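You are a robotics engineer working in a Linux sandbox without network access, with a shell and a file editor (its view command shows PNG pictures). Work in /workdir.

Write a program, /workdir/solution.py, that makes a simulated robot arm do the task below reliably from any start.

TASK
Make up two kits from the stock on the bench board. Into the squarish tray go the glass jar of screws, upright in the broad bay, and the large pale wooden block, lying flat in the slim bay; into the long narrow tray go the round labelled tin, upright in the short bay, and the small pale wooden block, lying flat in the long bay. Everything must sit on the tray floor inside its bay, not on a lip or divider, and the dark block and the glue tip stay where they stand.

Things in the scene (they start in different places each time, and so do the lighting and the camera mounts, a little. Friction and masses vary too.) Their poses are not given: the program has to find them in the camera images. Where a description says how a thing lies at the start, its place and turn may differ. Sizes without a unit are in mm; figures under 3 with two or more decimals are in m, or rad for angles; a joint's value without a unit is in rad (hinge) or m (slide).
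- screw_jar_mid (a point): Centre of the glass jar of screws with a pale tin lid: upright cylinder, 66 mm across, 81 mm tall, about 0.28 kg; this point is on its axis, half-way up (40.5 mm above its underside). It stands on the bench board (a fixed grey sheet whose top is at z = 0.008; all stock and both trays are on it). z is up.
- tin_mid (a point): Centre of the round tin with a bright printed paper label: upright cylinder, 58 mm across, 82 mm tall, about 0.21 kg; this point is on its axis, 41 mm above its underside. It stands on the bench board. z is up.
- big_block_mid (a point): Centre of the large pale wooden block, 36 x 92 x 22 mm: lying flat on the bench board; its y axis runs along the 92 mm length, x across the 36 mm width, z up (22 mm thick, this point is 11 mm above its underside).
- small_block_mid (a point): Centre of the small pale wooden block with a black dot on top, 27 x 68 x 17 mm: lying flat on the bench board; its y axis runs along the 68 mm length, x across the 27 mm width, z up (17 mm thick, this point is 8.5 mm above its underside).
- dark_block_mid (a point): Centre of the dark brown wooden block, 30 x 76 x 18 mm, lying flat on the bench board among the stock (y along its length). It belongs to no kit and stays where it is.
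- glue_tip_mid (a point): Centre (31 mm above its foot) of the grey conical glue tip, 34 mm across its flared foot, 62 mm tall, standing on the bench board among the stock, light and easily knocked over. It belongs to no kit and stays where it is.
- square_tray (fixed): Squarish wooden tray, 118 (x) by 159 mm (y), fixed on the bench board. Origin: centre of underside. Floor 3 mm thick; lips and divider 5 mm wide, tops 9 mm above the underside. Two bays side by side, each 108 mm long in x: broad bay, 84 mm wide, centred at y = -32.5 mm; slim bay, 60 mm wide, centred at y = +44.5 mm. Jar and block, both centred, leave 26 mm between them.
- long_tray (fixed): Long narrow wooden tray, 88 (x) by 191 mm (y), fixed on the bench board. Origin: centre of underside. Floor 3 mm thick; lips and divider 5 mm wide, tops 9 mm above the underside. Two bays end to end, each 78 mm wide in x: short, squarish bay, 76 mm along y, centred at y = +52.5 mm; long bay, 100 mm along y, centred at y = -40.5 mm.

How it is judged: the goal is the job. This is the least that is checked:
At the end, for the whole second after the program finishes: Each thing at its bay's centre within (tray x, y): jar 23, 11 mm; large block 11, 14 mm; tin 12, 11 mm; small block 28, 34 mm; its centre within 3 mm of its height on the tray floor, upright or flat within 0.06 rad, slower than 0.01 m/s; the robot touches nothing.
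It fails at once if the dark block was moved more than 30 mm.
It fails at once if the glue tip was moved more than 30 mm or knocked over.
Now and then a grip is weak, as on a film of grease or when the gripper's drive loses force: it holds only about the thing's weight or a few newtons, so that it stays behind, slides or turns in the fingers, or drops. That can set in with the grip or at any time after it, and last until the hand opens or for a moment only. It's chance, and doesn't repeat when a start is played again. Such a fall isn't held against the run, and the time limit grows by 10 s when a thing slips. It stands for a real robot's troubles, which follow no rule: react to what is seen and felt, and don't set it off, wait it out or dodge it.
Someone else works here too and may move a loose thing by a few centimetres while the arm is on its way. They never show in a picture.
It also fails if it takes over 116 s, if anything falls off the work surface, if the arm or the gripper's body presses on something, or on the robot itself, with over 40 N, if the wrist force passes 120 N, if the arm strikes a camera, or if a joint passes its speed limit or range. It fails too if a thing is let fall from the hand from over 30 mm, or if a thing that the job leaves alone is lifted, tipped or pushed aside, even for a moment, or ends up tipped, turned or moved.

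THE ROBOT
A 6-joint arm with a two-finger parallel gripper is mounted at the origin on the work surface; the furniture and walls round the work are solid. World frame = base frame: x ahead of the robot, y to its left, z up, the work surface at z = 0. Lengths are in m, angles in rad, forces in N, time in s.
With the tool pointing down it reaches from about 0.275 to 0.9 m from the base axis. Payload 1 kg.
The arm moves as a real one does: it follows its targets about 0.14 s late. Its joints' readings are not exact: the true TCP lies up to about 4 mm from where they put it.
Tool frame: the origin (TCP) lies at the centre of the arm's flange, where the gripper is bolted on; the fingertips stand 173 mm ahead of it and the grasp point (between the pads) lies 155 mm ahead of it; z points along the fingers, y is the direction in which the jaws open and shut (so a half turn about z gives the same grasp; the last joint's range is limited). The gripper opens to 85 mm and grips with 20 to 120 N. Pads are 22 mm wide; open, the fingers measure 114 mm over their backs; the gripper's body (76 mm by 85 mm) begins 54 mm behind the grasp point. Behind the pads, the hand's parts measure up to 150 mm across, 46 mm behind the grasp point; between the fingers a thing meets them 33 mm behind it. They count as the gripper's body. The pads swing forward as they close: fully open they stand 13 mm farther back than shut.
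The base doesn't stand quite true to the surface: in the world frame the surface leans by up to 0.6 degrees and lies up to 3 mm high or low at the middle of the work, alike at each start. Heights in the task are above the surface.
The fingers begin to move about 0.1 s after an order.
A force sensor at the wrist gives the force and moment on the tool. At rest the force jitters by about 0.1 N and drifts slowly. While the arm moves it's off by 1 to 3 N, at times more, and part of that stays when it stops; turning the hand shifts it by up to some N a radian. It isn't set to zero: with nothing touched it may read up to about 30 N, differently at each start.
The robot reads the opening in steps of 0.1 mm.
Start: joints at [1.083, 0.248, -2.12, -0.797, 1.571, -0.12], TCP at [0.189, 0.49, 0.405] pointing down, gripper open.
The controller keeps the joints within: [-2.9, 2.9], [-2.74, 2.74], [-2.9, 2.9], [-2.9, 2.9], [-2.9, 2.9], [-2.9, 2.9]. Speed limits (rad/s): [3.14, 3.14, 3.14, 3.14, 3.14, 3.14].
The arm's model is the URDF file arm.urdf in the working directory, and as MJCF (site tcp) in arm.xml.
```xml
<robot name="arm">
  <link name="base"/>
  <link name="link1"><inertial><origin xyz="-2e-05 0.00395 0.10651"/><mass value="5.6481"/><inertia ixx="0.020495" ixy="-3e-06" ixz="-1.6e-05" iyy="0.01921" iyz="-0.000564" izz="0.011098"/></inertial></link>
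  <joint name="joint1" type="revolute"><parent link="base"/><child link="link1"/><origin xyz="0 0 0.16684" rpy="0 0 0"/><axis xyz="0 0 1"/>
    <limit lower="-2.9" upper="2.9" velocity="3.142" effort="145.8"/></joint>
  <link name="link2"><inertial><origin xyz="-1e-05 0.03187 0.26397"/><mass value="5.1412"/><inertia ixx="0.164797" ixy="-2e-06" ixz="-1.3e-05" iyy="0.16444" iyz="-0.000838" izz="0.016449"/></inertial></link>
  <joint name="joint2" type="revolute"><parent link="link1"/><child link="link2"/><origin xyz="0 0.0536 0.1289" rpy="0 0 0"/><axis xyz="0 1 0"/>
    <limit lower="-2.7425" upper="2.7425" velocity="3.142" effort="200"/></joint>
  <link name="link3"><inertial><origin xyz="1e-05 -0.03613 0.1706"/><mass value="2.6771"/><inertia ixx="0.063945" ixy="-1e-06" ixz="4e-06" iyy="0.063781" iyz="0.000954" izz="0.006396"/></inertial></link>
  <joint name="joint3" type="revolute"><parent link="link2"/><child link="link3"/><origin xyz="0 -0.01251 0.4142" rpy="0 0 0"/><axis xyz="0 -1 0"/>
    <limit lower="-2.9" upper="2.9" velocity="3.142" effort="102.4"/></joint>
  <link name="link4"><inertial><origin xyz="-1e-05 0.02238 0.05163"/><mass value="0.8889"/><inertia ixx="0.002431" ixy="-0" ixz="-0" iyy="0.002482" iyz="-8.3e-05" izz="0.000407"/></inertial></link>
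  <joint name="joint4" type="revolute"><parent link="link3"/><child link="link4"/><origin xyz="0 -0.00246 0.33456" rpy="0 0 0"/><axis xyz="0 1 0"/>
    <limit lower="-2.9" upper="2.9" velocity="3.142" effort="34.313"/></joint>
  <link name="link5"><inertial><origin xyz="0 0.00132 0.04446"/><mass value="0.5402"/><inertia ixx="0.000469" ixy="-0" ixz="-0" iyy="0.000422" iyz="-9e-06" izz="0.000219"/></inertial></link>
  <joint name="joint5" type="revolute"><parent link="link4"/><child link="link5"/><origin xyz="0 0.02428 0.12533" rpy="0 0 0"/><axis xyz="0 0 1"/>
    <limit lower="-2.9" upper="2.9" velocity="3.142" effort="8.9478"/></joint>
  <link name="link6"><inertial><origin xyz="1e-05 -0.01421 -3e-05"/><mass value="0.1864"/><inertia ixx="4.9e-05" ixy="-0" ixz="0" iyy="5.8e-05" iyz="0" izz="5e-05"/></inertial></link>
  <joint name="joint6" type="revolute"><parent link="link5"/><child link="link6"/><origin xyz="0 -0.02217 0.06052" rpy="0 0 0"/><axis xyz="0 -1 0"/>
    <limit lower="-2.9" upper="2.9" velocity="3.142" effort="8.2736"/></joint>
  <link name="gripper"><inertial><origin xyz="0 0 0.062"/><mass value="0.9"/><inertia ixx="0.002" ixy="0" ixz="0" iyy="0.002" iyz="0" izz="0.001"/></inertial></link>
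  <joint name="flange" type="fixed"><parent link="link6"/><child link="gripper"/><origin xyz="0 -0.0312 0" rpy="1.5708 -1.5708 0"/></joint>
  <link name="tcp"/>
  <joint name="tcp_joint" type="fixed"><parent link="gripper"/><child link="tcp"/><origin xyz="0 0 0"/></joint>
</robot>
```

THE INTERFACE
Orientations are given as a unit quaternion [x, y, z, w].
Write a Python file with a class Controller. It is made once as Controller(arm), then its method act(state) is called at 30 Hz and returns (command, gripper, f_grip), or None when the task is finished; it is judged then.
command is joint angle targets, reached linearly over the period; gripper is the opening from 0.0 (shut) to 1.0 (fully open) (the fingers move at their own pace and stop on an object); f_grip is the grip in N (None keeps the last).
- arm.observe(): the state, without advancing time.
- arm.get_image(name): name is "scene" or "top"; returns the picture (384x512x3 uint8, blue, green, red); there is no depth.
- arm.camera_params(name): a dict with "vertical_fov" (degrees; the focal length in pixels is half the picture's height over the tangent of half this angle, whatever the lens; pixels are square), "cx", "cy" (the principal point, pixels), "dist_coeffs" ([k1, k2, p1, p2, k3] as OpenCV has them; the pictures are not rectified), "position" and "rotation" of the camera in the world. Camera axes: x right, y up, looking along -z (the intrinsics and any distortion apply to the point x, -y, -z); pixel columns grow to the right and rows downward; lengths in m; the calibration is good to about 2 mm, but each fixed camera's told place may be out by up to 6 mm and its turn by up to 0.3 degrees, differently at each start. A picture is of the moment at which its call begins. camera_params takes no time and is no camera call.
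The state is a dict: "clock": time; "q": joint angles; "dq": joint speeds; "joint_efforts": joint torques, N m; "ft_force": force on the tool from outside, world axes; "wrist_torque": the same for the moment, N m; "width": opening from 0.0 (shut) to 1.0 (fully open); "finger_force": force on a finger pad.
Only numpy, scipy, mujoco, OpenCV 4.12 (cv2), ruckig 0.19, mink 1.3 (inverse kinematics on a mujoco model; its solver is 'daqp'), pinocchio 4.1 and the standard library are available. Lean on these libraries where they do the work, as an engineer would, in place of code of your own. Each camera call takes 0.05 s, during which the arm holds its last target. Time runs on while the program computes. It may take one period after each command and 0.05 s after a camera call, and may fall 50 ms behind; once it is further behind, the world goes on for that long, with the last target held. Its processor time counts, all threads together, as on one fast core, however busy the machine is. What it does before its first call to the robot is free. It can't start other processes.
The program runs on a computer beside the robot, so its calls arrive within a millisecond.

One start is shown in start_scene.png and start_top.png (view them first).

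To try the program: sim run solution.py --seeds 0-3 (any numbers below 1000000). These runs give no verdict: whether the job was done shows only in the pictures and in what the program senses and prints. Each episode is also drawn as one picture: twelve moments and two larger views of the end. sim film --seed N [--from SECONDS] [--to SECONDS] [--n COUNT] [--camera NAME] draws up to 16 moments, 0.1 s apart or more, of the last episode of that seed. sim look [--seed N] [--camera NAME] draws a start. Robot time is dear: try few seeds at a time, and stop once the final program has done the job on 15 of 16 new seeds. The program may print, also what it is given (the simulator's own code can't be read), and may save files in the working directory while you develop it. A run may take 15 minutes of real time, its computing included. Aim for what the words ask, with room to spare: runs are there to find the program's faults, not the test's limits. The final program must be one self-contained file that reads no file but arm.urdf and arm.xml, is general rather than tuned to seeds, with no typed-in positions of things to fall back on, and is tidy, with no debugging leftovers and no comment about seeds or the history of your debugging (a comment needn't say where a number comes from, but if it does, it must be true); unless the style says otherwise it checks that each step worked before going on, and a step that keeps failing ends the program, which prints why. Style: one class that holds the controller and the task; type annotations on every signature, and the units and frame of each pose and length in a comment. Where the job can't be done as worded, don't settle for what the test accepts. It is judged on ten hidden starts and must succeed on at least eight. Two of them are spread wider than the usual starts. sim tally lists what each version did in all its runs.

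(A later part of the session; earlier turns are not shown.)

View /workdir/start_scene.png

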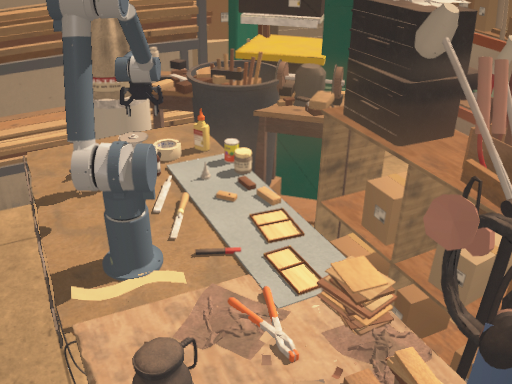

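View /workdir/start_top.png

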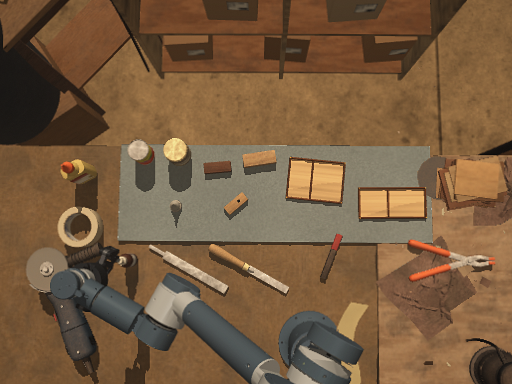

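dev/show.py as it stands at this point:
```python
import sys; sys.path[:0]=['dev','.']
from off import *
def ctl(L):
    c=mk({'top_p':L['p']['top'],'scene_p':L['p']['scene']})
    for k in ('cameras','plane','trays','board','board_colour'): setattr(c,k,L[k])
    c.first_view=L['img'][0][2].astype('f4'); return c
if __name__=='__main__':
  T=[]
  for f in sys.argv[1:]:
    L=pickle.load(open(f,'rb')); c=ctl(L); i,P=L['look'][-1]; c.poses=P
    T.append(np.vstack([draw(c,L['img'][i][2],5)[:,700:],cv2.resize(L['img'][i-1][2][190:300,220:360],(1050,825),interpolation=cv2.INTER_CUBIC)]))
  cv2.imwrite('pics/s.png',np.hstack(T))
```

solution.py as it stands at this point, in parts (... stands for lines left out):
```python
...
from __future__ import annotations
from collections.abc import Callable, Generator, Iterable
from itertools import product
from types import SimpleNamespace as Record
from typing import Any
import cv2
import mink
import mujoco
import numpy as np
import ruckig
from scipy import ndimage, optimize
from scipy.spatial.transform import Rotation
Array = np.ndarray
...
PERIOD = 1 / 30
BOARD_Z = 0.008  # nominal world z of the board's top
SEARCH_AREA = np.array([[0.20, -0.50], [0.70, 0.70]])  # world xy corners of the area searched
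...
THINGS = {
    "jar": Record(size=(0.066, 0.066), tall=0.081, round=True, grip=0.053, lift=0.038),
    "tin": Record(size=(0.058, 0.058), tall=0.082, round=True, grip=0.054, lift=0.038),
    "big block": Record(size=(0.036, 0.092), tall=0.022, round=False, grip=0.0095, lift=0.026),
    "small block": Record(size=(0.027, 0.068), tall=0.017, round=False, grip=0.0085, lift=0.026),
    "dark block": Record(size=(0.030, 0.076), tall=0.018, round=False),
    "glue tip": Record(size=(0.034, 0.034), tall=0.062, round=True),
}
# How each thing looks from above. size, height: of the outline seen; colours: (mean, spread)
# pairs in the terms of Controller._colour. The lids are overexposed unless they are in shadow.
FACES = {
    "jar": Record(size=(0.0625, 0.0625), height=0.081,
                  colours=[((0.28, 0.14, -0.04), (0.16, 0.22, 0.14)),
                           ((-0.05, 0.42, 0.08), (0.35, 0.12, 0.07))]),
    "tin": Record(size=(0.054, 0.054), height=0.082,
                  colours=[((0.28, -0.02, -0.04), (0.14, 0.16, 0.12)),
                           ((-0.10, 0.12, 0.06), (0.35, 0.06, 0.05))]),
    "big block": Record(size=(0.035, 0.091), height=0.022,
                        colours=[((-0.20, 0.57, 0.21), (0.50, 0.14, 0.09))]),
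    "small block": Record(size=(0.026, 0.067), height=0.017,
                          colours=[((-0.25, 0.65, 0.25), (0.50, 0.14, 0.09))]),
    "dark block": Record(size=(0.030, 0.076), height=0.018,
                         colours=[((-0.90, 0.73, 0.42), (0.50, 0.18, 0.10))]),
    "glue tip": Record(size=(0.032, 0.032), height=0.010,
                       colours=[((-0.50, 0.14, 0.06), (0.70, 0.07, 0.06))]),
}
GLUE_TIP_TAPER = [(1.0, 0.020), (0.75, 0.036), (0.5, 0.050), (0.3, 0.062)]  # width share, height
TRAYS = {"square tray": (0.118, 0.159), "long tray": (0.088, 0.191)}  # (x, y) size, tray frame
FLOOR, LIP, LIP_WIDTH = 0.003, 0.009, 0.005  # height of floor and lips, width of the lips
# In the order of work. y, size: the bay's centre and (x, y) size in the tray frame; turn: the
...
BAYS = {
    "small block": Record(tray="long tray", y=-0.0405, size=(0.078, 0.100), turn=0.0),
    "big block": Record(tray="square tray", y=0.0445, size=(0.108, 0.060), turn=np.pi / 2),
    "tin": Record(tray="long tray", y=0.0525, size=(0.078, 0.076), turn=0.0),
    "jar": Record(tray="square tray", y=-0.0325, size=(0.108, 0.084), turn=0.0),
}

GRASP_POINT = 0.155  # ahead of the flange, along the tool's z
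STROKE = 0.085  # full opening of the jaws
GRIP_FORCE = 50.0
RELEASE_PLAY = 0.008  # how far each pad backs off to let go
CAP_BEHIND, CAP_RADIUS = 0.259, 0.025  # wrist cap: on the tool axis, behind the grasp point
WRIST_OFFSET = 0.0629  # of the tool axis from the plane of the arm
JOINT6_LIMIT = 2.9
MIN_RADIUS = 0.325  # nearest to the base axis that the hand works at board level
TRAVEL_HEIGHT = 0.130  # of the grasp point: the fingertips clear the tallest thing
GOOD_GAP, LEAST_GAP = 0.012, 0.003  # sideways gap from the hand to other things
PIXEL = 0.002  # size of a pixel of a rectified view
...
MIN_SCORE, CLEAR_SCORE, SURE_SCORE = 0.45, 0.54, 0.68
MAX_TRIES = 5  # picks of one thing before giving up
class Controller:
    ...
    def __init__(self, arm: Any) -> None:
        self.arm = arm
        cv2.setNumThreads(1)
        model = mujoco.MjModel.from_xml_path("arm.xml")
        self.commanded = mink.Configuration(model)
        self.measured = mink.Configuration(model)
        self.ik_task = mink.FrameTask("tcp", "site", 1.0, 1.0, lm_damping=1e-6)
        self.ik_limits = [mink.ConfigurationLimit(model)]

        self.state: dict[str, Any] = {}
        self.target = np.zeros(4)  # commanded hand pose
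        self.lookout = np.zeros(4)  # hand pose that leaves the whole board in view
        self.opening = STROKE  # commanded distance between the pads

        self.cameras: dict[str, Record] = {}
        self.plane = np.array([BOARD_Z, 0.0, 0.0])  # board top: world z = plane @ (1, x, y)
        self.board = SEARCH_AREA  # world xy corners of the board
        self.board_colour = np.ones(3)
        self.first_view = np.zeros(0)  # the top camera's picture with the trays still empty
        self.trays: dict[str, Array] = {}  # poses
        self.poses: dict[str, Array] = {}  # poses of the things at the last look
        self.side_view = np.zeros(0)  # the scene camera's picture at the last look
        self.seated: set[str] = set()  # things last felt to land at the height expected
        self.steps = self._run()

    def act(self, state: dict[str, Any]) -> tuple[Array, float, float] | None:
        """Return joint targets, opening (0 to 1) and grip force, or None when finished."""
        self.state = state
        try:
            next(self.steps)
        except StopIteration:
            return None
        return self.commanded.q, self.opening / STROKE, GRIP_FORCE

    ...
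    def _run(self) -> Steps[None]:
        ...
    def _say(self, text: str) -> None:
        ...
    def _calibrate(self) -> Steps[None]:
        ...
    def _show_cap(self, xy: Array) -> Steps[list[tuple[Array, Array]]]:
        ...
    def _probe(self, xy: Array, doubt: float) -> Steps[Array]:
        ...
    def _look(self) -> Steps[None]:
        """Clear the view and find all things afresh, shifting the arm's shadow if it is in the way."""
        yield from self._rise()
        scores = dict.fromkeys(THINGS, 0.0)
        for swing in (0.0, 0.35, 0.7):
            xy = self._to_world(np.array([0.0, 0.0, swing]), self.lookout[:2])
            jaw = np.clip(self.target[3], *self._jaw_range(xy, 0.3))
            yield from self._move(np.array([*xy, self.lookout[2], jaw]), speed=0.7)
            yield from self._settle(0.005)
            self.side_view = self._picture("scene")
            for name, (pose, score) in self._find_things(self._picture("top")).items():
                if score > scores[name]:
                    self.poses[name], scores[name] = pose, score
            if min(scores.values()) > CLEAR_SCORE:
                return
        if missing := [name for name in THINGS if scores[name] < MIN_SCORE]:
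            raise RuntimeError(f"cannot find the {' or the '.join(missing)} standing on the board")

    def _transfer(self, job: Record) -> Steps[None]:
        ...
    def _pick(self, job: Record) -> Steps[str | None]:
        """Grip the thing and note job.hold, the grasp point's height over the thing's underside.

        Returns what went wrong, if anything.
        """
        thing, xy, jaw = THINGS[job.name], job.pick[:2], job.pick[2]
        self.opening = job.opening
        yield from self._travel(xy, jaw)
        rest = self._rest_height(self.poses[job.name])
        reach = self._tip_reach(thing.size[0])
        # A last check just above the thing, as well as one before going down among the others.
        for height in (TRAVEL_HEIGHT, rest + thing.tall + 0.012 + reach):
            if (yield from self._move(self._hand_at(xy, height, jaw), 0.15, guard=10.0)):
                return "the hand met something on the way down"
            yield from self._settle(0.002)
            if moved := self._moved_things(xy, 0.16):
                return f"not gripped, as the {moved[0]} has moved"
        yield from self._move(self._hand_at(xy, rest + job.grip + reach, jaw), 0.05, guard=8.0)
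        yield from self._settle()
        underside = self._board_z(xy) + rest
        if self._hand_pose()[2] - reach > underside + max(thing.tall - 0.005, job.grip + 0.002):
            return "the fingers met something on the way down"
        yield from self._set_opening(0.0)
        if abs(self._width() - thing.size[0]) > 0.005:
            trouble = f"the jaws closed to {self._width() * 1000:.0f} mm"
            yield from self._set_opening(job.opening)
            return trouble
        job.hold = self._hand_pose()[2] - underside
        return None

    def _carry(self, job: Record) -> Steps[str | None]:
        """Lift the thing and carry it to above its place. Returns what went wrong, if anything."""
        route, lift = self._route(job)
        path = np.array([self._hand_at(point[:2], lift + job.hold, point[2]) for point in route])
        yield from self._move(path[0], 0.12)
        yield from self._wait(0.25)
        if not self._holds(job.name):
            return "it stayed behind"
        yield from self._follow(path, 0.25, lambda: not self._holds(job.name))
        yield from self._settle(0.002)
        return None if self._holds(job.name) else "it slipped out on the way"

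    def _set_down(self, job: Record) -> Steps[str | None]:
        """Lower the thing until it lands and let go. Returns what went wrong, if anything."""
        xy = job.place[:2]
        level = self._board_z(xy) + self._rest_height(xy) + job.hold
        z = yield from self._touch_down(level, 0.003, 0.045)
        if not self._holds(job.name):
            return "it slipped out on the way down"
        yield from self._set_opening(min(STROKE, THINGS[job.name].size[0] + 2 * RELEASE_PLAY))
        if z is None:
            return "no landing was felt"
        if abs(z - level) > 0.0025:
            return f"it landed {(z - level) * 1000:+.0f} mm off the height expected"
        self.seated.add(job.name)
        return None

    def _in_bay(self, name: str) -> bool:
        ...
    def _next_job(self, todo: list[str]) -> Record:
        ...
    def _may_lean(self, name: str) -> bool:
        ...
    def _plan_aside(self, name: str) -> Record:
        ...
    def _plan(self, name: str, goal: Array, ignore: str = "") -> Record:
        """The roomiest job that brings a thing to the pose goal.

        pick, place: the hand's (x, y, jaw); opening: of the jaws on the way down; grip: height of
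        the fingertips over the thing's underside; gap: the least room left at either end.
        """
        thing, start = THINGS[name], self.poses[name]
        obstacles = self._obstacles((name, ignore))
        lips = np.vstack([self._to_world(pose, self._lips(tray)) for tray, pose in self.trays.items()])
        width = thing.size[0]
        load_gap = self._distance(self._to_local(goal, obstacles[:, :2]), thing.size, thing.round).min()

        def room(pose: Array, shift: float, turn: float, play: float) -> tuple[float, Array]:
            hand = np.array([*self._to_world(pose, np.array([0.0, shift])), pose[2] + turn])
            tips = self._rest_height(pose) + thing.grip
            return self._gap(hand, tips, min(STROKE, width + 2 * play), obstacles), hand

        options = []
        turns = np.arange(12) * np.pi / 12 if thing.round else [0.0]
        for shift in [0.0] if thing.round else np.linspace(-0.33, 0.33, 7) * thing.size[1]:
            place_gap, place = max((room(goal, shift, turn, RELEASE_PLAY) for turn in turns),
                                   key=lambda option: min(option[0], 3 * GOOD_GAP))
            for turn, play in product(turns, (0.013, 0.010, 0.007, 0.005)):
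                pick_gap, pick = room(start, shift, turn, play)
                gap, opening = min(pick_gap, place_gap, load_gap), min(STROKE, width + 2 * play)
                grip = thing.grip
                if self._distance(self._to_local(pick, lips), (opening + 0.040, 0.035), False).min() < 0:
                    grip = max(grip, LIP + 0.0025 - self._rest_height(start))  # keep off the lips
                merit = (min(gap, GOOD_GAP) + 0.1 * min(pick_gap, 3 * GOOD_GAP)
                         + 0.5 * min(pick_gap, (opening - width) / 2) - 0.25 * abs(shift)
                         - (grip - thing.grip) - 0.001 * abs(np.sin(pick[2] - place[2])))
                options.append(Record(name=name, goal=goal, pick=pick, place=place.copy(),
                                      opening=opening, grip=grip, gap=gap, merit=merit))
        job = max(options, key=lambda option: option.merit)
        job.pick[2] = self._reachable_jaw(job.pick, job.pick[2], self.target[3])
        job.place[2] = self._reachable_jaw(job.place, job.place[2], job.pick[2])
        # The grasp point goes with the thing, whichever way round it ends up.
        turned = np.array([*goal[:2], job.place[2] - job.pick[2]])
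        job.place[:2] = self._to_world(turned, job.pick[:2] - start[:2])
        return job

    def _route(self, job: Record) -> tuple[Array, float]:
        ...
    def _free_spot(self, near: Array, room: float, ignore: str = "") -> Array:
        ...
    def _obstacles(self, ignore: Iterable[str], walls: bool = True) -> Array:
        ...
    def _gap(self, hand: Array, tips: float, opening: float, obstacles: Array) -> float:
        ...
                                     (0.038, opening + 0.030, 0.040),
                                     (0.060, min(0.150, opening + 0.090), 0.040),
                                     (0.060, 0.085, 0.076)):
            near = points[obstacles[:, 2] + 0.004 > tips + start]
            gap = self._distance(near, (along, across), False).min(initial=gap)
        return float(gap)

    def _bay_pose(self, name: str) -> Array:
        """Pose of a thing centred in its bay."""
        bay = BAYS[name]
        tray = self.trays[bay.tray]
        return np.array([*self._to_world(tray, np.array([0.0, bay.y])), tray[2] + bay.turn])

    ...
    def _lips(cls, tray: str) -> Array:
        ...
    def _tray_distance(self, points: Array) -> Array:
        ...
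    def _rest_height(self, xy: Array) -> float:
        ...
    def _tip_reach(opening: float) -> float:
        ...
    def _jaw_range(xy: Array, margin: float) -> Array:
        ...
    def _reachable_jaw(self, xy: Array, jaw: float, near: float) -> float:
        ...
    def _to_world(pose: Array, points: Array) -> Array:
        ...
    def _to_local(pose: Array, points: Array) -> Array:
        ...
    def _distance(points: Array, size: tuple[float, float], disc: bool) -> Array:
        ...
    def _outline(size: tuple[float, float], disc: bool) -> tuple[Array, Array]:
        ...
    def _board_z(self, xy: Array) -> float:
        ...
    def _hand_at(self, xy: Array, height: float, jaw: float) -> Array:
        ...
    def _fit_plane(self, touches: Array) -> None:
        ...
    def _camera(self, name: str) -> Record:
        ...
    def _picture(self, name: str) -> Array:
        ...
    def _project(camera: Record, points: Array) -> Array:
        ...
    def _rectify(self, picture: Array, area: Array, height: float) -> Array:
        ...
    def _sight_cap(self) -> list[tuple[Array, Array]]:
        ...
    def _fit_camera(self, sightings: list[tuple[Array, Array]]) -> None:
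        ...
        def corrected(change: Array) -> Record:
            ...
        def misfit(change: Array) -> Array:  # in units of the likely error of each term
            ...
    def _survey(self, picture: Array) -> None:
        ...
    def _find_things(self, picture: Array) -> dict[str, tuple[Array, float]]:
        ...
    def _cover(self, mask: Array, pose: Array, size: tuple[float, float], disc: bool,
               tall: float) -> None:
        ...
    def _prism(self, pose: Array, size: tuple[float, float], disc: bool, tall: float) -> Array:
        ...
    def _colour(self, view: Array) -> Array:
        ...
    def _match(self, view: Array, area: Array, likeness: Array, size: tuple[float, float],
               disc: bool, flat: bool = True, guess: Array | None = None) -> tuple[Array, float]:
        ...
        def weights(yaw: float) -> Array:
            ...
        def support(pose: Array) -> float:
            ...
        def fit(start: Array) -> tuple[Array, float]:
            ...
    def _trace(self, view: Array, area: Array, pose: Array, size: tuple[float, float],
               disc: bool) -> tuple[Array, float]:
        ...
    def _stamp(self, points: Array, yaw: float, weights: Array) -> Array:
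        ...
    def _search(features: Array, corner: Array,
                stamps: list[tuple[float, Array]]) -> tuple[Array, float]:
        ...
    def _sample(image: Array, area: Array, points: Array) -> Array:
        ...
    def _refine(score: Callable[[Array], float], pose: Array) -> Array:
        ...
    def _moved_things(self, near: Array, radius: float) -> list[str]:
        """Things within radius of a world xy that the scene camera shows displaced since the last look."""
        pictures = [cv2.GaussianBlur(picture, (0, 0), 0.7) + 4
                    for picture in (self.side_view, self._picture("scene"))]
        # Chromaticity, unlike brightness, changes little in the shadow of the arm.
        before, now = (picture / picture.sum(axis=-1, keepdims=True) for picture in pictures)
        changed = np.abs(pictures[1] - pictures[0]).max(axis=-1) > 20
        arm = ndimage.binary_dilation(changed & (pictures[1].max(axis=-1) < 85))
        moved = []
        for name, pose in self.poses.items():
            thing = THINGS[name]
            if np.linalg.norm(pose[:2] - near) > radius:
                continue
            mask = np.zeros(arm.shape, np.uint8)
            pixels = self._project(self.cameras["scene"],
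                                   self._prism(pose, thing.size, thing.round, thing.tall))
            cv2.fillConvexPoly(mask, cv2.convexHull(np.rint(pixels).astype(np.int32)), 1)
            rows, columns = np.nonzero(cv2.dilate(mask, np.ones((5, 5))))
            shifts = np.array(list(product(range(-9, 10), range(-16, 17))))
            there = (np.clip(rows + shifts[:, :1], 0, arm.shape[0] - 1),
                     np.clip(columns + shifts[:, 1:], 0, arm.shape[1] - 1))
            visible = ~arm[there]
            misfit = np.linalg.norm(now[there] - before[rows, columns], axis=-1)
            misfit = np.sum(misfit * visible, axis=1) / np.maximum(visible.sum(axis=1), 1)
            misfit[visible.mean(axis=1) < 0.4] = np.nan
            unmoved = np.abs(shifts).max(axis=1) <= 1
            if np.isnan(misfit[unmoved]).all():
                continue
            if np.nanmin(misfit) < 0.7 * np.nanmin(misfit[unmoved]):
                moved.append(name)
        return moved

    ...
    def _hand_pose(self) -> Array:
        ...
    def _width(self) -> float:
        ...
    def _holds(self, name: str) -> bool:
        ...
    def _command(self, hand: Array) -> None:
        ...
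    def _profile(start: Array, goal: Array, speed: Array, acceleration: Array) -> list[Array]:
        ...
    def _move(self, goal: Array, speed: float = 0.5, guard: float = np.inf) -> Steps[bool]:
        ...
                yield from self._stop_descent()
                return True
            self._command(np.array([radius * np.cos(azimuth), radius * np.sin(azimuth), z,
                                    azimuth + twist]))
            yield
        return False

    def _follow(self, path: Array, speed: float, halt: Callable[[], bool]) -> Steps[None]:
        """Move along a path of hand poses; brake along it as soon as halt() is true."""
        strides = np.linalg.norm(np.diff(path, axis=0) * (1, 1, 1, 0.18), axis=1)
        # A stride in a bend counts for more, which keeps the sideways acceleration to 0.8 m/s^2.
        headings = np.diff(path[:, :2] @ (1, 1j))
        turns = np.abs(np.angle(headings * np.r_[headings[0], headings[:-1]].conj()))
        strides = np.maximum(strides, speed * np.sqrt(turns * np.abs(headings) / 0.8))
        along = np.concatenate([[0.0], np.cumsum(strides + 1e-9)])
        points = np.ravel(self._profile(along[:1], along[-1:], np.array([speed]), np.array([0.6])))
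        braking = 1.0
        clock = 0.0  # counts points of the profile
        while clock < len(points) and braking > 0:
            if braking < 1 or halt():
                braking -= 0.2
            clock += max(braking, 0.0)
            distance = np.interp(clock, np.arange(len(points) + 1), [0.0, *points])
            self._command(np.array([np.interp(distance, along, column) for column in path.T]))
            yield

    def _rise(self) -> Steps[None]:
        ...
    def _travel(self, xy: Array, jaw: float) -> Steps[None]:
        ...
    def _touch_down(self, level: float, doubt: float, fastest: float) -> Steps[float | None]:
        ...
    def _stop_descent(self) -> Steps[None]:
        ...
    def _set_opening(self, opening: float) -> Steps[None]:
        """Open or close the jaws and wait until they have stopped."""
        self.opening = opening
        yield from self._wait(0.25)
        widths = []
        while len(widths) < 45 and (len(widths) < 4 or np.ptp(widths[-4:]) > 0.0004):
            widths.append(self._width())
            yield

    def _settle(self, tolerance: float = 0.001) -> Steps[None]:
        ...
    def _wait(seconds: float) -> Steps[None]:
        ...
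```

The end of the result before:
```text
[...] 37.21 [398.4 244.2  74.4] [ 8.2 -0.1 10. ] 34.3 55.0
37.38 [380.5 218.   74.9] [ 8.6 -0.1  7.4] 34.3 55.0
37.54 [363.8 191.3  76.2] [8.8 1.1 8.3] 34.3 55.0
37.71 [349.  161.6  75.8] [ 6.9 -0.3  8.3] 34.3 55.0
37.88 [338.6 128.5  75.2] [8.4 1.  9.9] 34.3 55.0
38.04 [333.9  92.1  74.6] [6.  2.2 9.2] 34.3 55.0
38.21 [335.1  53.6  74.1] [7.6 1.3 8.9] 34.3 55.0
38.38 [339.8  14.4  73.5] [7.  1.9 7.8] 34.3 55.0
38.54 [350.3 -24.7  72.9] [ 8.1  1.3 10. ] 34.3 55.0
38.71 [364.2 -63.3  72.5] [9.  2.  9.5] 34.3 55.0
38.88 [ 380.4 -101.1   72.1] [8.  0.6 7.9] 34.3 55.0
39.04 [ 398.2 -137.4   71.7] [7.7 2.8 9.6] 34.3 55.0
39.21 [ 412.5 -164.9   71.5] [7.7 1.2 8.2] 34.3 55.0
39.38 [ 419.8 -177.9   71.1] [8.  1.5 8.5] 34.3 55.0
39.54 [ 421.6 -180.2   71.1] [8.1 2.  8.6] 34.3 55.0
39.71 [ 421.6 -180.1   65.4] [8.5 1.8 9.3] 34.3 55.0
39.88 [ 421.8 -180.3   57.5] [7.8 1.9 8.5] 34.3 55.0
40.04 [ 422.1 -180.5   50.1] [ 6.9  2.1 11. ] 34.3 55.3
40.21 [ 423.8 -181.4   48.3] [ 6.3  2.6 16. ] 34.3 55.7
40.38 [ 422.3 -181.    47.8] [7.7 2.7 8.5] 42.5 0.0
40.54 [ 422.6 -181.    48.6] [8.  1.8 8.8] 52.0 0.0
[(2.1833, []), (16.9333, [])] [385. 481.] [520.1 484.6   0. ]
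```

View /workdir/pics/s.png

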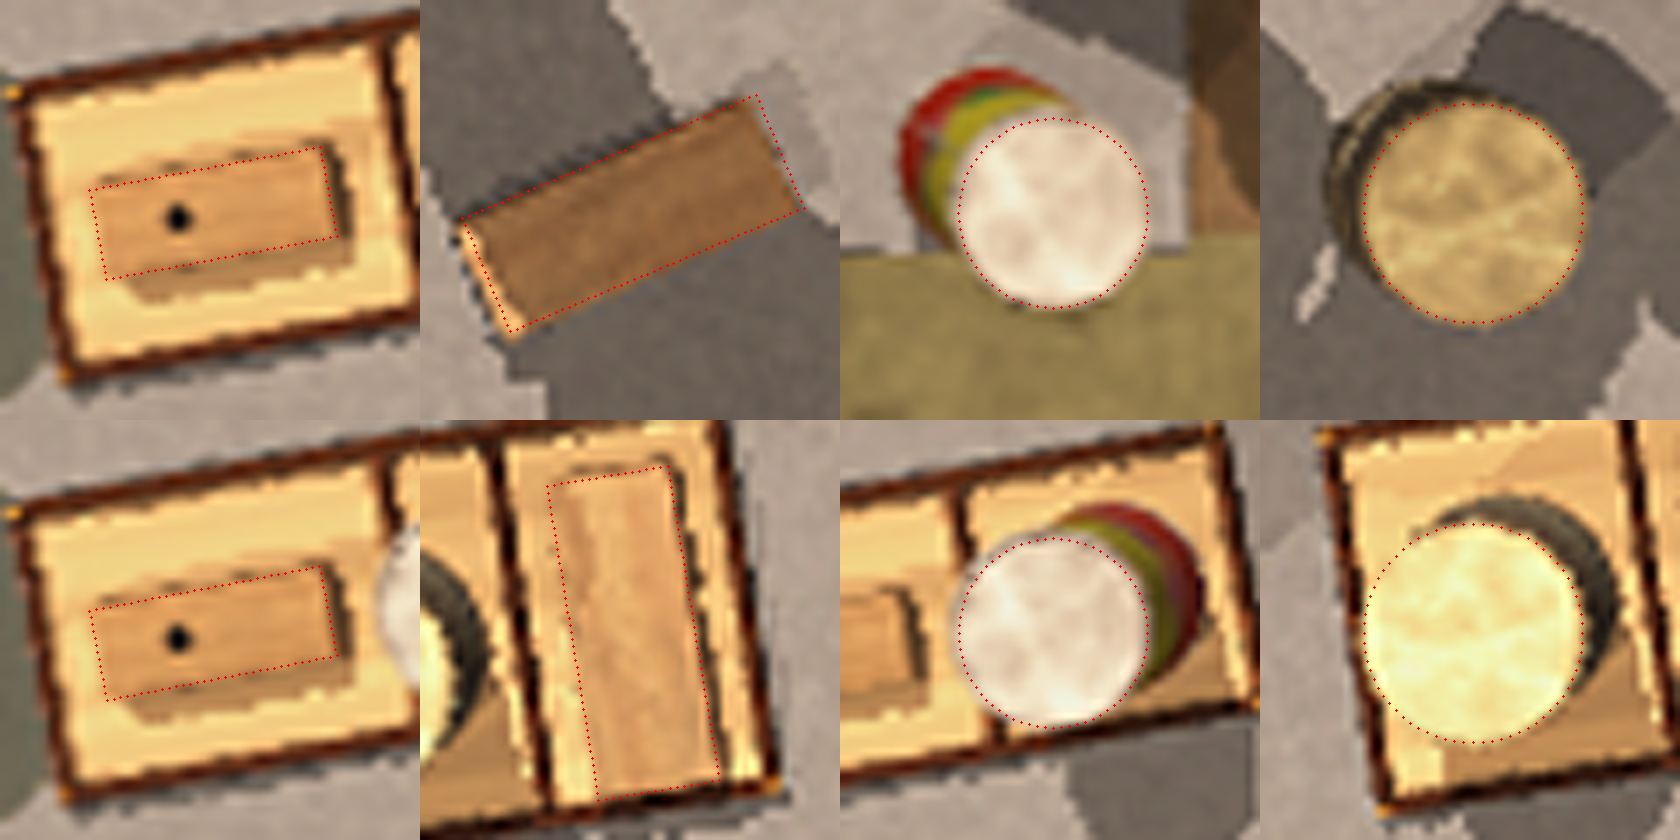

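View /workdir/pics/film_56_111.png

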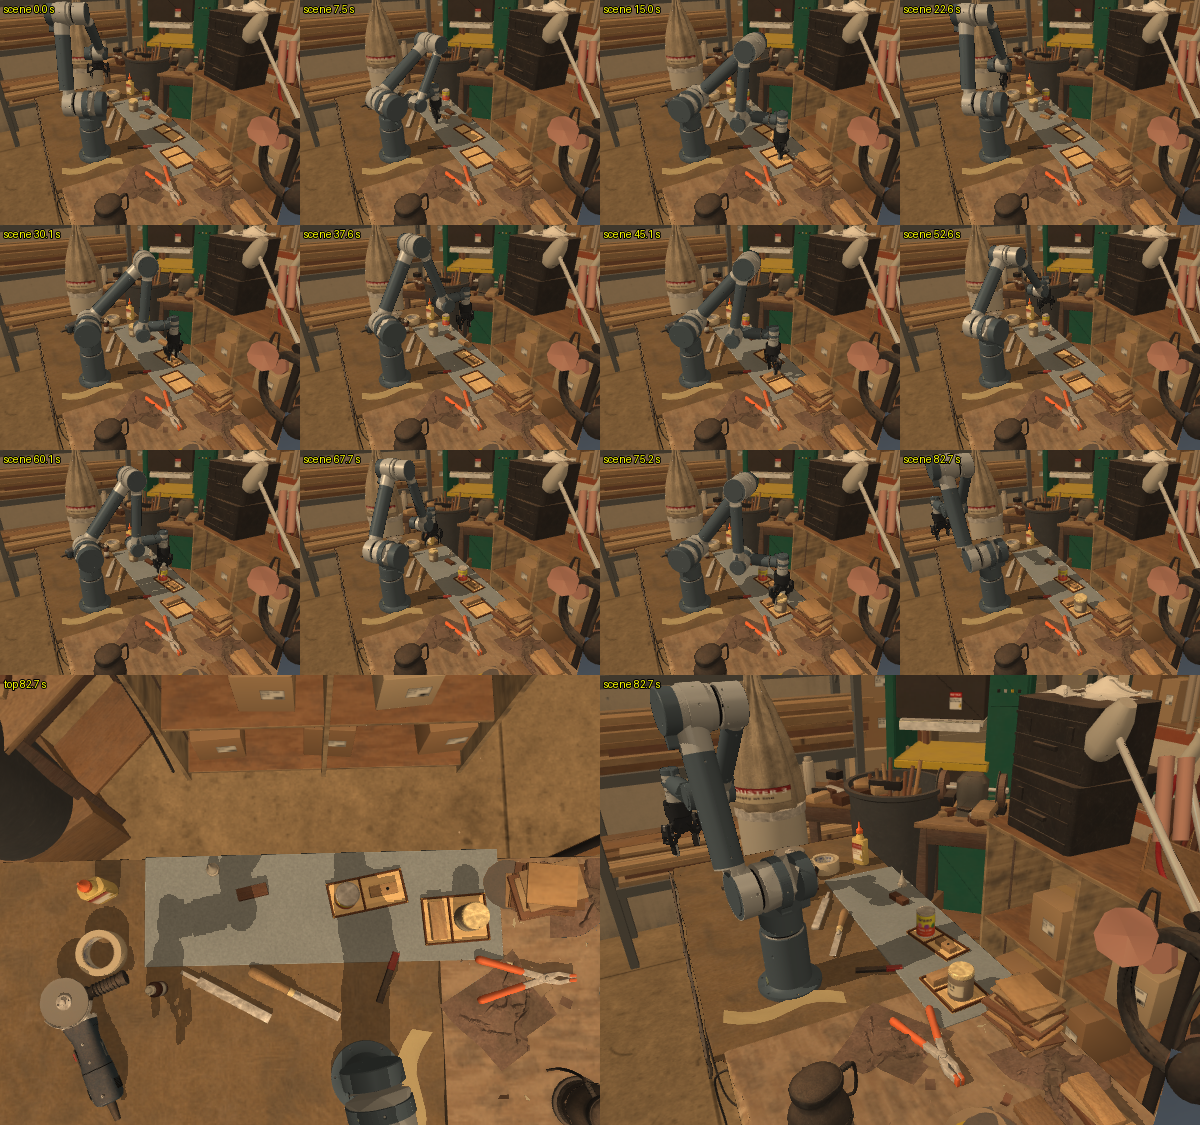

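```bash
cd /workdir; python - <<'E'
s=open('/workdir/solution.py').read()
def rep(a,b):
    global s
    assert s.count(a)==1,(s.count(a),a); s=s.replace(a,b)
def sub(a,b,new):
    global s
    i=s.index(a); j=s.index(b,i); s=s[:i]+new+s[j:]
rep("GRIP_FORCE = 50.0\n","GRIP_FORCE, WEAK_GRIP = 50.0, 15.0  # pad force asked for, and below which a grip has failed\n")
rep('''        self.state = state
''','''        self.state = state
        self.faltered |= state["finger_force"] < WEAK_GRIP
''')
rep('''
        self.cameras: dict''','''        self.faltered = False  # whether the grip has been weak since the jaws closed

        self.cameras: dict''')
rep('''        if abs(self._width() - thing.size[0]) > 0.005:
            trouble = f"the jaws closed to {self._width() * 1000:.0f} mm"
''','''        force = self.state["finger_force"]
        if abs(self._width() - thing.size[0]) > 0.005 or force < WEAK_GRIP:
            trouble = f"the jaws closed to {self._width() * 1000:.0f} mm with {force:.0f} N"
''')
rep('''        job.hold = self._hand_pose()[2] - underside
''','''        job.hold = self._hand_pose()[2] - underside
        self.faltered = False
''')
sub("        yield from self._wait(0.25)\n        if not self._holds","    def _set_down",'''        yield from self._wait(0.2)
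        if not self.faltered:
            path = yield from self._follow(path, 0.25, lambda: self.faltered)
            yield from self._settle(0.002)
        if self.faltered and self._holds(job.name):
            here = self.target[[0, 1, 3]]
            if self.state["finger_force"] < WEAK_GRIP and self._load_gap(job.name, here) > LEAST_GAP:
                self._say(f"{job.name}: the grip is weak, so it is put down short of its place")
                job.place = here
                return None
            self._say(f"{job.name}: the grip faltered, so it may hang lower and is carried higher")
            path[:, 2] += 0.028
            yield from self._move(path[0], 0.12)
            yield from self._follow(path, 0.25, lambda: not self._holds(job.name))
            yield from self._settle(0.002)
        return None if self._holds(job.name) else "it slipped out of the fingers"

''')
rep("        load_gap = self._distance(self._to_local(goal, obstacles[:, :2]), thing.size, thing.round).min()\n","        load_gap = self._load_gap(name, goal, ignore)\n")
rep('''    def _bay_pose(''','''    def _load_gap(self, name: str, pose: Array, ignore: str = "") -> float:
        """Least sideways gap from a thing, were it put down at a pose, to the others."""
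        points = self._to_local(pose, self._obstacles((name, ignore))[:, :2])
        return float(self._distance(points, THINGS[name].size, THINGS[name].round).min())

    def _bay_pose(''')
rep('''halt: Callable[[], bool]) -> Steps[None]:
        """Move along a path of hand poses; brake along it as soon as halt() is true."""''','''halt: Callable[[], bool]) -> Steps[Array]:
        """Move along a path of hand poses, braking as soon as halt() is true; returns the rest."""''')
rep('''        clock = 0.0  # counts points of the profile
''','''        clock = distance = 0.0  # the clock counts points of the profile
''')
rep('''for column in path.T]))
            yield
''','''for column in path.T]))
            yield
        return np.vstack([self.target, path[along > distance], path[-1]])
''')
rep('''                if score > scores[name]:
                    self.poses[name], scores[name] = pose, score
            if min(scores.values()) > CLEAR_SCORE:
                return
''','''                if name in self.poses and np.linalg.norm(pose[:2] - self.poses[name][:2]) < 0.004:
                    score = max(score, CLEAR_SCORE)  # a faint match counts if two views agree
                if score > scores[name]:
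                    self.poses[name], scores[name] = pose, score
            if min(scores.values()) >= CLEAR_SCORE:
                return
''')
# dark block is searched before the pale ones
d='''    "dark block": Record(size=(0.030, 0.076), height=0.018,
                         colours=[((-0.90, 0.73, 0.42), (0.50, 0.18, 0.10))]),
'''
rep(d,""); rep('''    "big block": Record(size=(0.035''',d+'''    "big block": Record(size=(0.035''')
rep("# How each thing looks from above.","# How each thing looks from above, in search order.")
rep('''            if np.nanmin(misfit) < 0.7''','''            self.dbg.append((name, np.nanmin(misfit), np.nanmin(misfit[unmoved]), shifts[np.nanargmin(misfit)]))
            if np.nanmin(misfit) < 0.7''')
open('/workdir/dev/soldbg.py','w').write(s)
rep('''            self.dbg.append((name, np.nanmin(misfit), np.nanmin(misfit[unmoved]), shifts[np.nanargmin(misfit)]))\n''','')
open('/workdir/solution.py','w').write(s)
E
cat > dev/mv.py <<'E'
import sys; sys.path[:0]=['dev','.']
from show import *
import soldbg
neg=[];pos={}; rng=np.random.default_rng(0)
for f in sorted(glob.glob('data/r*.pkl')):
    L=pickle.load(open(f,'rb')); c=ctl(L); c.dbg=[]
    M=lambda near,r: soldbg.Controller._moved_things(c,near,r)
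    for a,k,near,r in L['moved']:
        i,P=L['look'][k]; c.poses=P; c.side_view=L['img'][i-1][2].astype('f4'); c.arm.d['scene']=now=L['img'][a][2]; c.dbg=[]
        m=M(near,.16)
        if m: print(f,L['img'][a][0],m,c.dbg)
        else: neg+=[(d[1]/d[2],d[0]) for d in c.dbg]
        # synthetic: the target was somewhere else at the look
        n=min(P,key=lambda n:np.linalg.norm(P[n][:2]-near)); t=S.THINGS[n]
        if np.linalg.norm(P[n][:2]-near)>.035 or c._rest_height(P[n])>0 or k+1>=len(L['look']): continue
        i2,P2=L['look'][-1]; empty=L['img'][i2-1][2].astype('f4'); cam=c.cameras['scene']
        old=c.side_view; mask=np.zeros(old.shape[:2],'u1'); cv2.fillConvexPoly(mask,cv2.convexHull(np.rint(c._project(cam,c._prism(P[n],t.size,t.round,t.tall))).astype('i4')),1)
        mask=(cv2.dilate(mask,np.ones((7,7)))*(np.abs(old-empty).max(-1)>12)).astype('f4')[...,None]
        for _ in range(3):
            an=rng.uniform(0,6.28); dd=rng.uniform(.018,.04)*np.array([np.cos(an),np.sin(an),0]); p3=np.r_[P[n][:2],.02]
            du=np.diff(c._project(cam,np.array([p3,p3+dd])),axis=0)[0]; A=np.array([[1,0,du[0]],[0,1,du[1]]]); w=lambda im:cv2.warpAffine(im,A,(512,384)).reshape(im.shape)
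            base=old*(1-mask)+empty*mask; c.side_view=base*(1-w(mask))+w(old)*w(mask); c.poses={**P,n:P[n]+dd}; c.dbg=[]
            m=M(c.poses[n][:2],.001); pos.setdefault(n,[]).append(round(float(c.dbg[0][1]/c.dbg[0][2]),2) if c.dbg else 9)
print(sorted(neg)[:8],len(neg))
for n in pos: v=np.array(pos[n]); print(n,len(v),(v<.7).mean(),(v<.8).mean(),(v<.9).mean(),np.sort(v)[-8:])
E
python dev/mv.py
```

```text
data/r1799217181601.pkl 2.1833 ['jar'] [('jar', np.float64(0.004765404595269097), np.float64(0.012882928766755977), array([-3, -2])), ('big block', np.float64(0.0020025432621460617), np.float64(0.0020025432621460617), array([0, 0])), ('glue tip', np.float64(0.005630405325638621), np.float64(0.005630405325638621), array([0, 0]))]
[(np.float64(1.0), 'big block'), (np.float64(1.0), 'big block'), (np.float64(1.0), 'big block'), (np.float64(1.0), 'big block'), (np.float64(1.0), 'big block'), (np.float64(1.0), 'big block'), (np.float64(1.0), 'big block'), (np.float64(1.0), 'big block')] 222
small block 54 1.0 1.0 1.0 [0.48 0.5  0.53 0.53 0.56 0.56 0.57 0.65]
big block 60 1.0 1.0 1.0 [0.56 0.56 0.58 0.62 0.64 0.66 0.66 0.67]
tin 54 1.0 1.0 1.0 [0.35 0.36 0.37 0.39 0.41 0.42 0.43 0.48]
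jar 54 0.6851851851851852 0.9074074074074074 1.0 [0.76 0.78 0.79 0.8  0.82 0.84 0.88 0.88]
```

```bash
cd /workdir; sed -i 's/np.nanmin(misfit) < 0.7 \*/np.nanmin(misfit) < 0.9 */' solution.py
cat > dev/drop.py <<'E'

_Logged = Controller
class Controller(_Logged):
    def __init__(s, arm):
        super().__init__(arm); s.job = None; s.dropped = set(); s.force = 0
    def _carry(s, job):
        s.job = job; r = yield from super()._carry(job); s.job = None; return r
    def act(s, st):
        r = super().act(st)
        if r is None: return r
        j = s.job
        if j and j.name in DROP and j.name not in s.dropped and np.linalg.norm(s._hand_pose()[:2] - j.place[:2]) < DROP[j.name]:
            s.dropped.add(j.name); s.force = 4; print(st['clock'], 'DROP', j.name)
        if s.force: s.force -= 1; return r[0], (THINGS[j.name].size[0] + .006) / STROKE if j else 1, r[2]
        return r
E
(cat solution.py dev/tail.py dev/drop.py; echo "DROP={'tin':.06,'small block':.07}") > dev/d1.py; (cat solution.py dev/tail.py dev/drop.py; echo "DROP={'jar':.07,'big block':.05}") > dev/d2.py
sim run dev/d1.py --seeds 6 & sim run dev/d2.py --seeds 7; wait
```

```text
seed 6: ran (59.08 s, 1.06 s of it while the program computed)
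  peaks (forces smoothed over 0.04 s; joint_speed as a share of its limit): {'wrist_N': 14.32, 'joint_speed': 0.6}
  printed:
    /workdir/data/r1799217541638302.pkl
      0.0    look [0.81 0.86 0.75 0.76 0.78 0.82] 
      3.5    touch 1.8 w 0.0
      7.9    touch -3.5 w 0.0
     11.6    touch -0.3 w 0.0
    cap [0.85 0.86] px before [ 2.151  0.238  0.375  0.867 -0.19   0.44 ] after [ 0.044 -0.055 -0.097  0.146  0.067 -0.091] dpos [-0.319  1.627  8.957] plane [ 7.648 -1.433  8.094]
     14.5    look [0.81 0.88 0.73 0.76 0.8  0.82] 
    20.6833 DROP small block
     21.1 s  small block: it slipped out of the fingers
     23.5    look [0.8  0.87 0.73 0.76 0.77 0.82]  | small block moved [  48. -289.] bay err [-10.3  21. ] yaw 0.02
     30.2    touch -0.4 w 25.4
     30.6 s  small block: set down
     33.1    look [0.81 0.87 0.72 0.76 0.72 0.83]  | small block moved [ 10. -22.] bay err [ 1.4 -0.7] yaw 0.01
     42.0    touch -0.6 w 34.4
     42.4 s  big block: set down
     45.0    look [0.81 0.88 0.72 0.75 0.71 0.82]  | big block moved [ -87. -355.] bay err [ 1.8 -1.1] yaw -0.00
    52.8667 DROP tin
     53.4 s  tin: it slipped out of the fingers
     55.4    look [0.79 0.22 0.72 0.74 0.72 0.82]  | small block moved [-1. -8.] bay err [ 0.4 -9. ] yaw -0.12
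     56.5    look [0.8  0.25 0.72 0.74 0.73 0.82] 
     57.6    look [0.78 0.22 0.72 0.75 0.73 0.82] 
     57.6 s  giving up: cannot find the tin standing on the board
seed 6 drawn, picture: /workdir/pics/film_58_6.png
1 run
seed 7: ran (92.19 s, 1.34 s of it while the program computed)
  peaks (forces smoothed over 0.04 s; joint_speed as a share of its limit): {'wrist_N': 19.02, 'joint_speed': 0.61}
  printed:
    /workdir/data/r1799217541640334.pkl
      0.0    look [0.89 0.83 0.76 0.73 0.77 0.72] 
      3.7    touch 3.2 w -0.0
      8.7    touch -4.7 w 0.0
     12.7    touch 0.1 w 0.0
    cap [0.87 0.9 ] px before [ 2.476  0.481 -0.345  0.849 -1.437  0.084] after [ 0.035 -0.014 -0.064  0.107  0.036 -0.095] dpos [-0.465  0.892 11.81 ] plane [ 7.562 -1.298  9.371]
     15.7    look [0.91 0.85 0.76 0.73 0.78 0.74] 
     24.3    touch 0.3 w 25.1
     24.7 s  small block: set down
     27.5    look [0.89 0.85 0.76 0.73 0.73 0.75]  | small block moved [  21. -589.] bay err [ 3.1 -1.1] yaw -0.01
    33.625 DROP big block
     34.0 s  big block: the grip is weak, so it is put down short of its place
     34.4    touch 17.2 w -0.0
     34.4 s  big block: it slipped out on the way down
     36.6    look [0.89 0.85 0.75 0.71 0.73 0.74]  | big block moved [-29. -97.] bay err [ 7.  10.6] yaw 0.28
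     43.4    touch -1.2 w 35.0
     43.8 s  big block: set down
     46.1    look [0.89 0.85 0.76 0.72 0.72 0.74]  | big block moved [-8. -9.] bay err [0.4 0.7] yaw -0.01
     55.3    touch -0.4 w 56.5
     55.7 s  tin: set down
     58.2    look [0.91 0.81 0.77 0.7  0.73 0.74]  | tin moved [-109. -511.] bay err [ 2.3 -0.1] yaw -0.13
    65.5083 DROP jar
     66.1 s  jar: it slipped out of the fingers
     68.2    look [0.87 0.85 0.75 0.69 0.73 0.74]  | jar moved [ -92. -512.] bay err [-7.3 -3.9] yaw 0.11
     76.4    touch 0.8 w 63.7
     76.8 s  jar: set down
     79.4    look [0.88 0.84 0.76 0.7  0.73 0.75]  | jar moved [  78. -237.]
     87.9    touch -0.8 w 63.7
     88.3 s  jar: set down
     90.7    look [0.86 0.85 0.77 0.69 0.73 0.75]  | jar moved [-69. 241.] bay err [0.6 0.5] yaw 0.11
     90.7 s  done: both kits are made up
seed 7 drawn, picture: /workdir/pics/film_57_7.png
1 run
```

```bash
cd /workdir; python dev/show.py data/r1799217541638302.pkl data/r1799217541640334.pkl; sim film --seed 6 --from 52.7 --to 54.3 --n 12
```

View /workdir/pics/s.png

```text
picture: /workdir/pics/part_2_6.png
```

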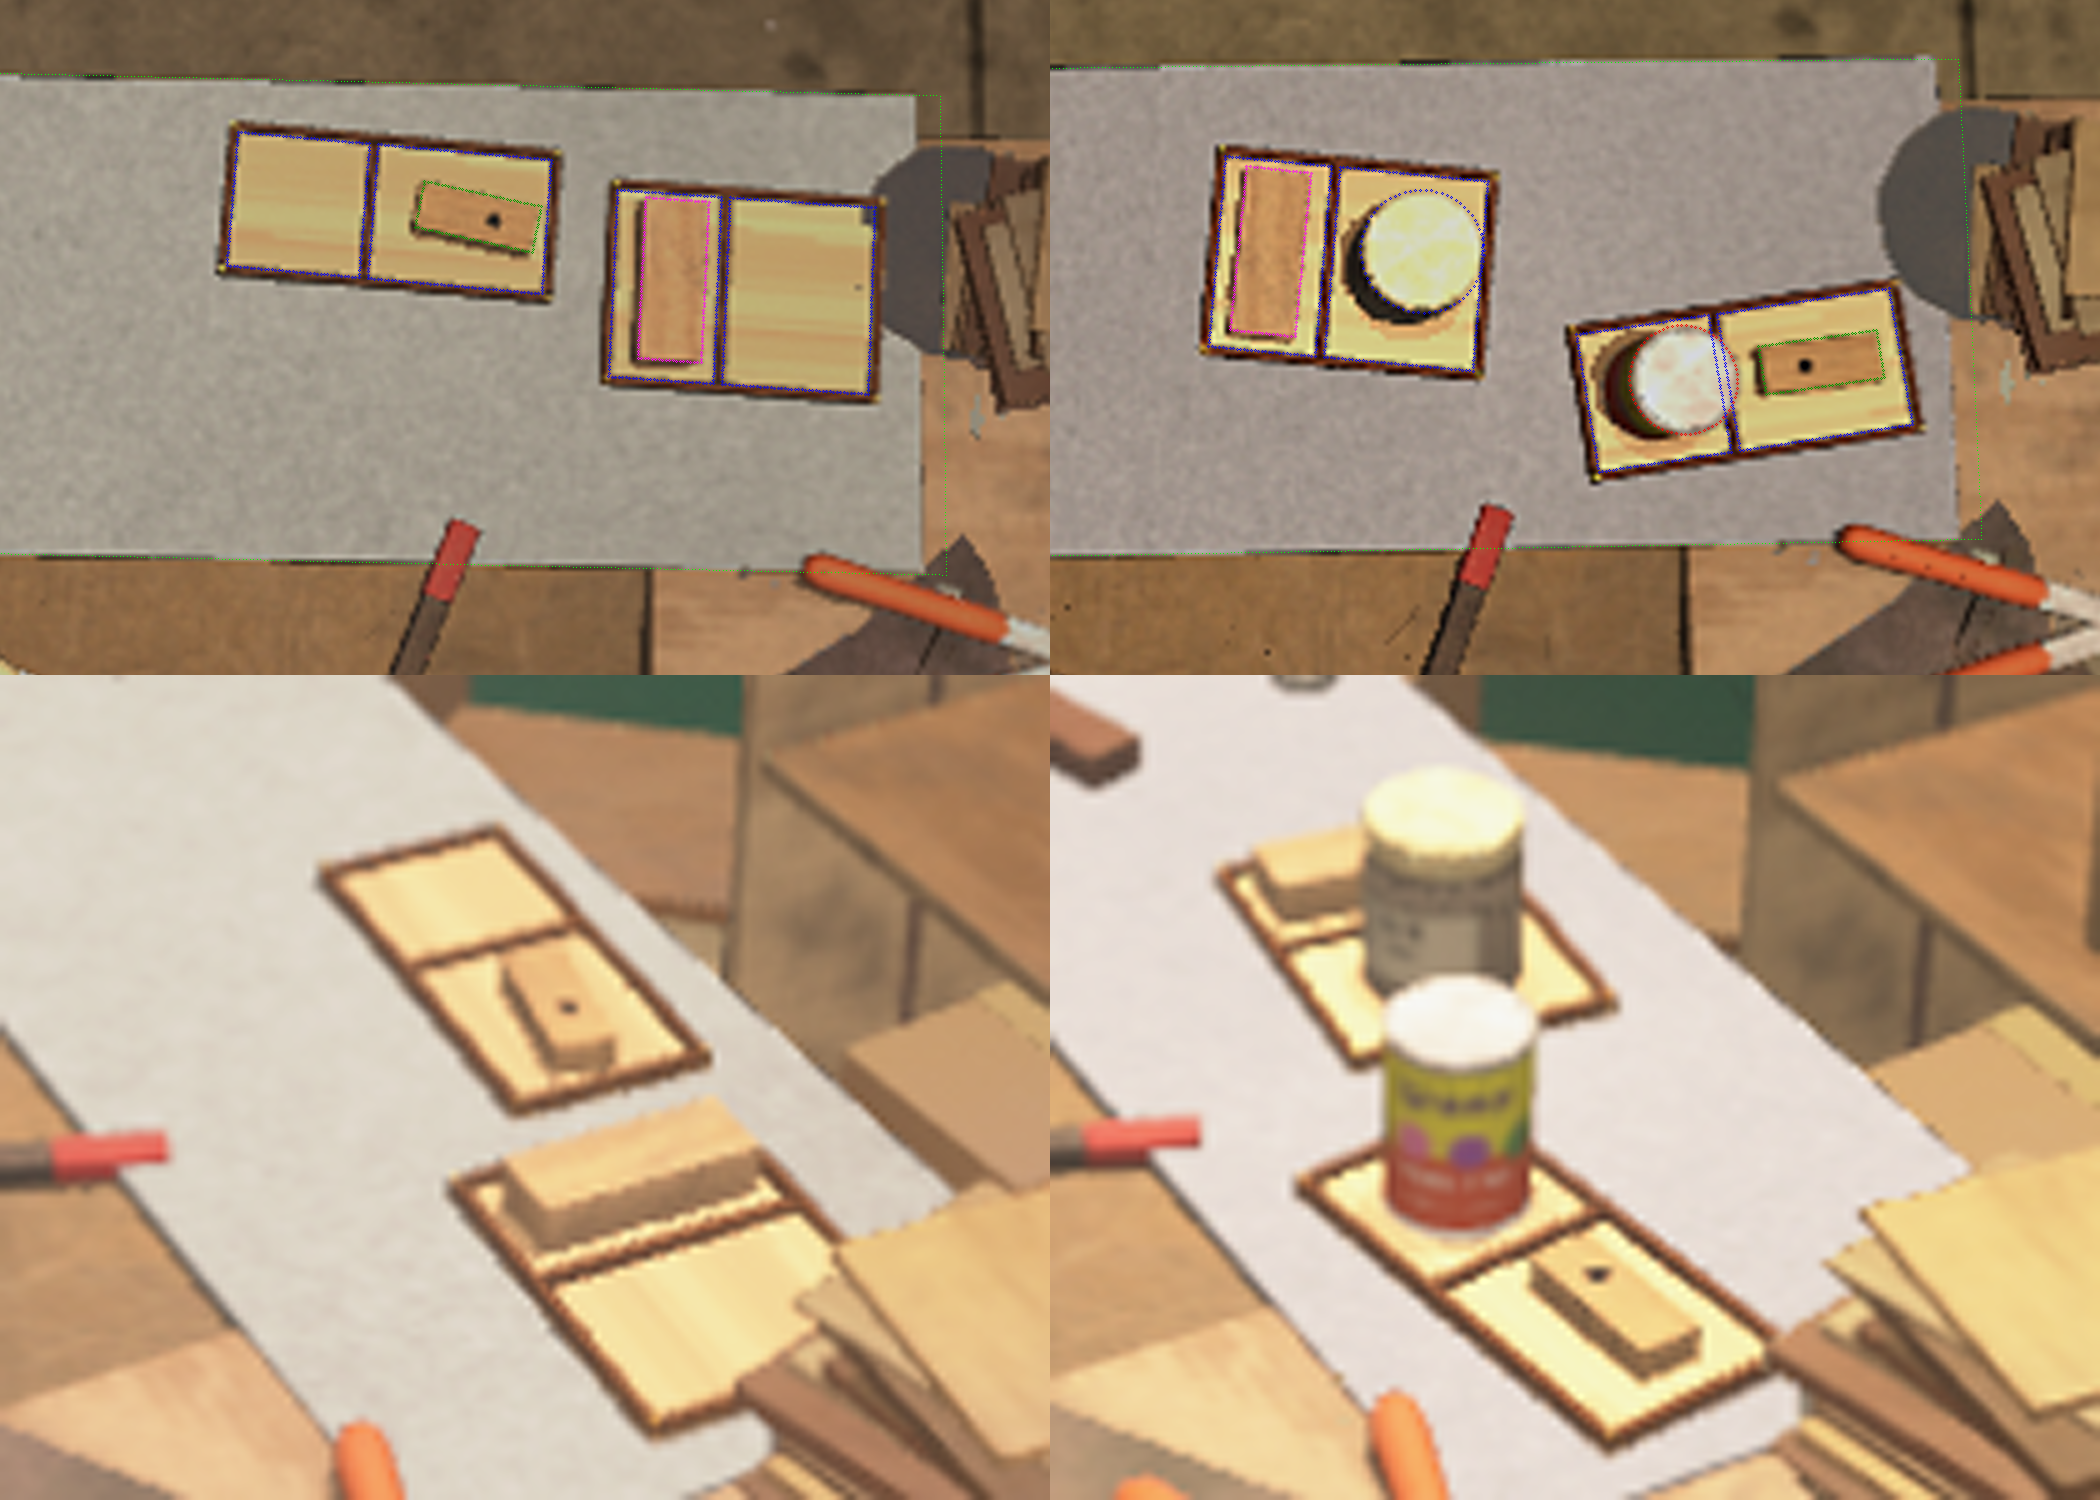

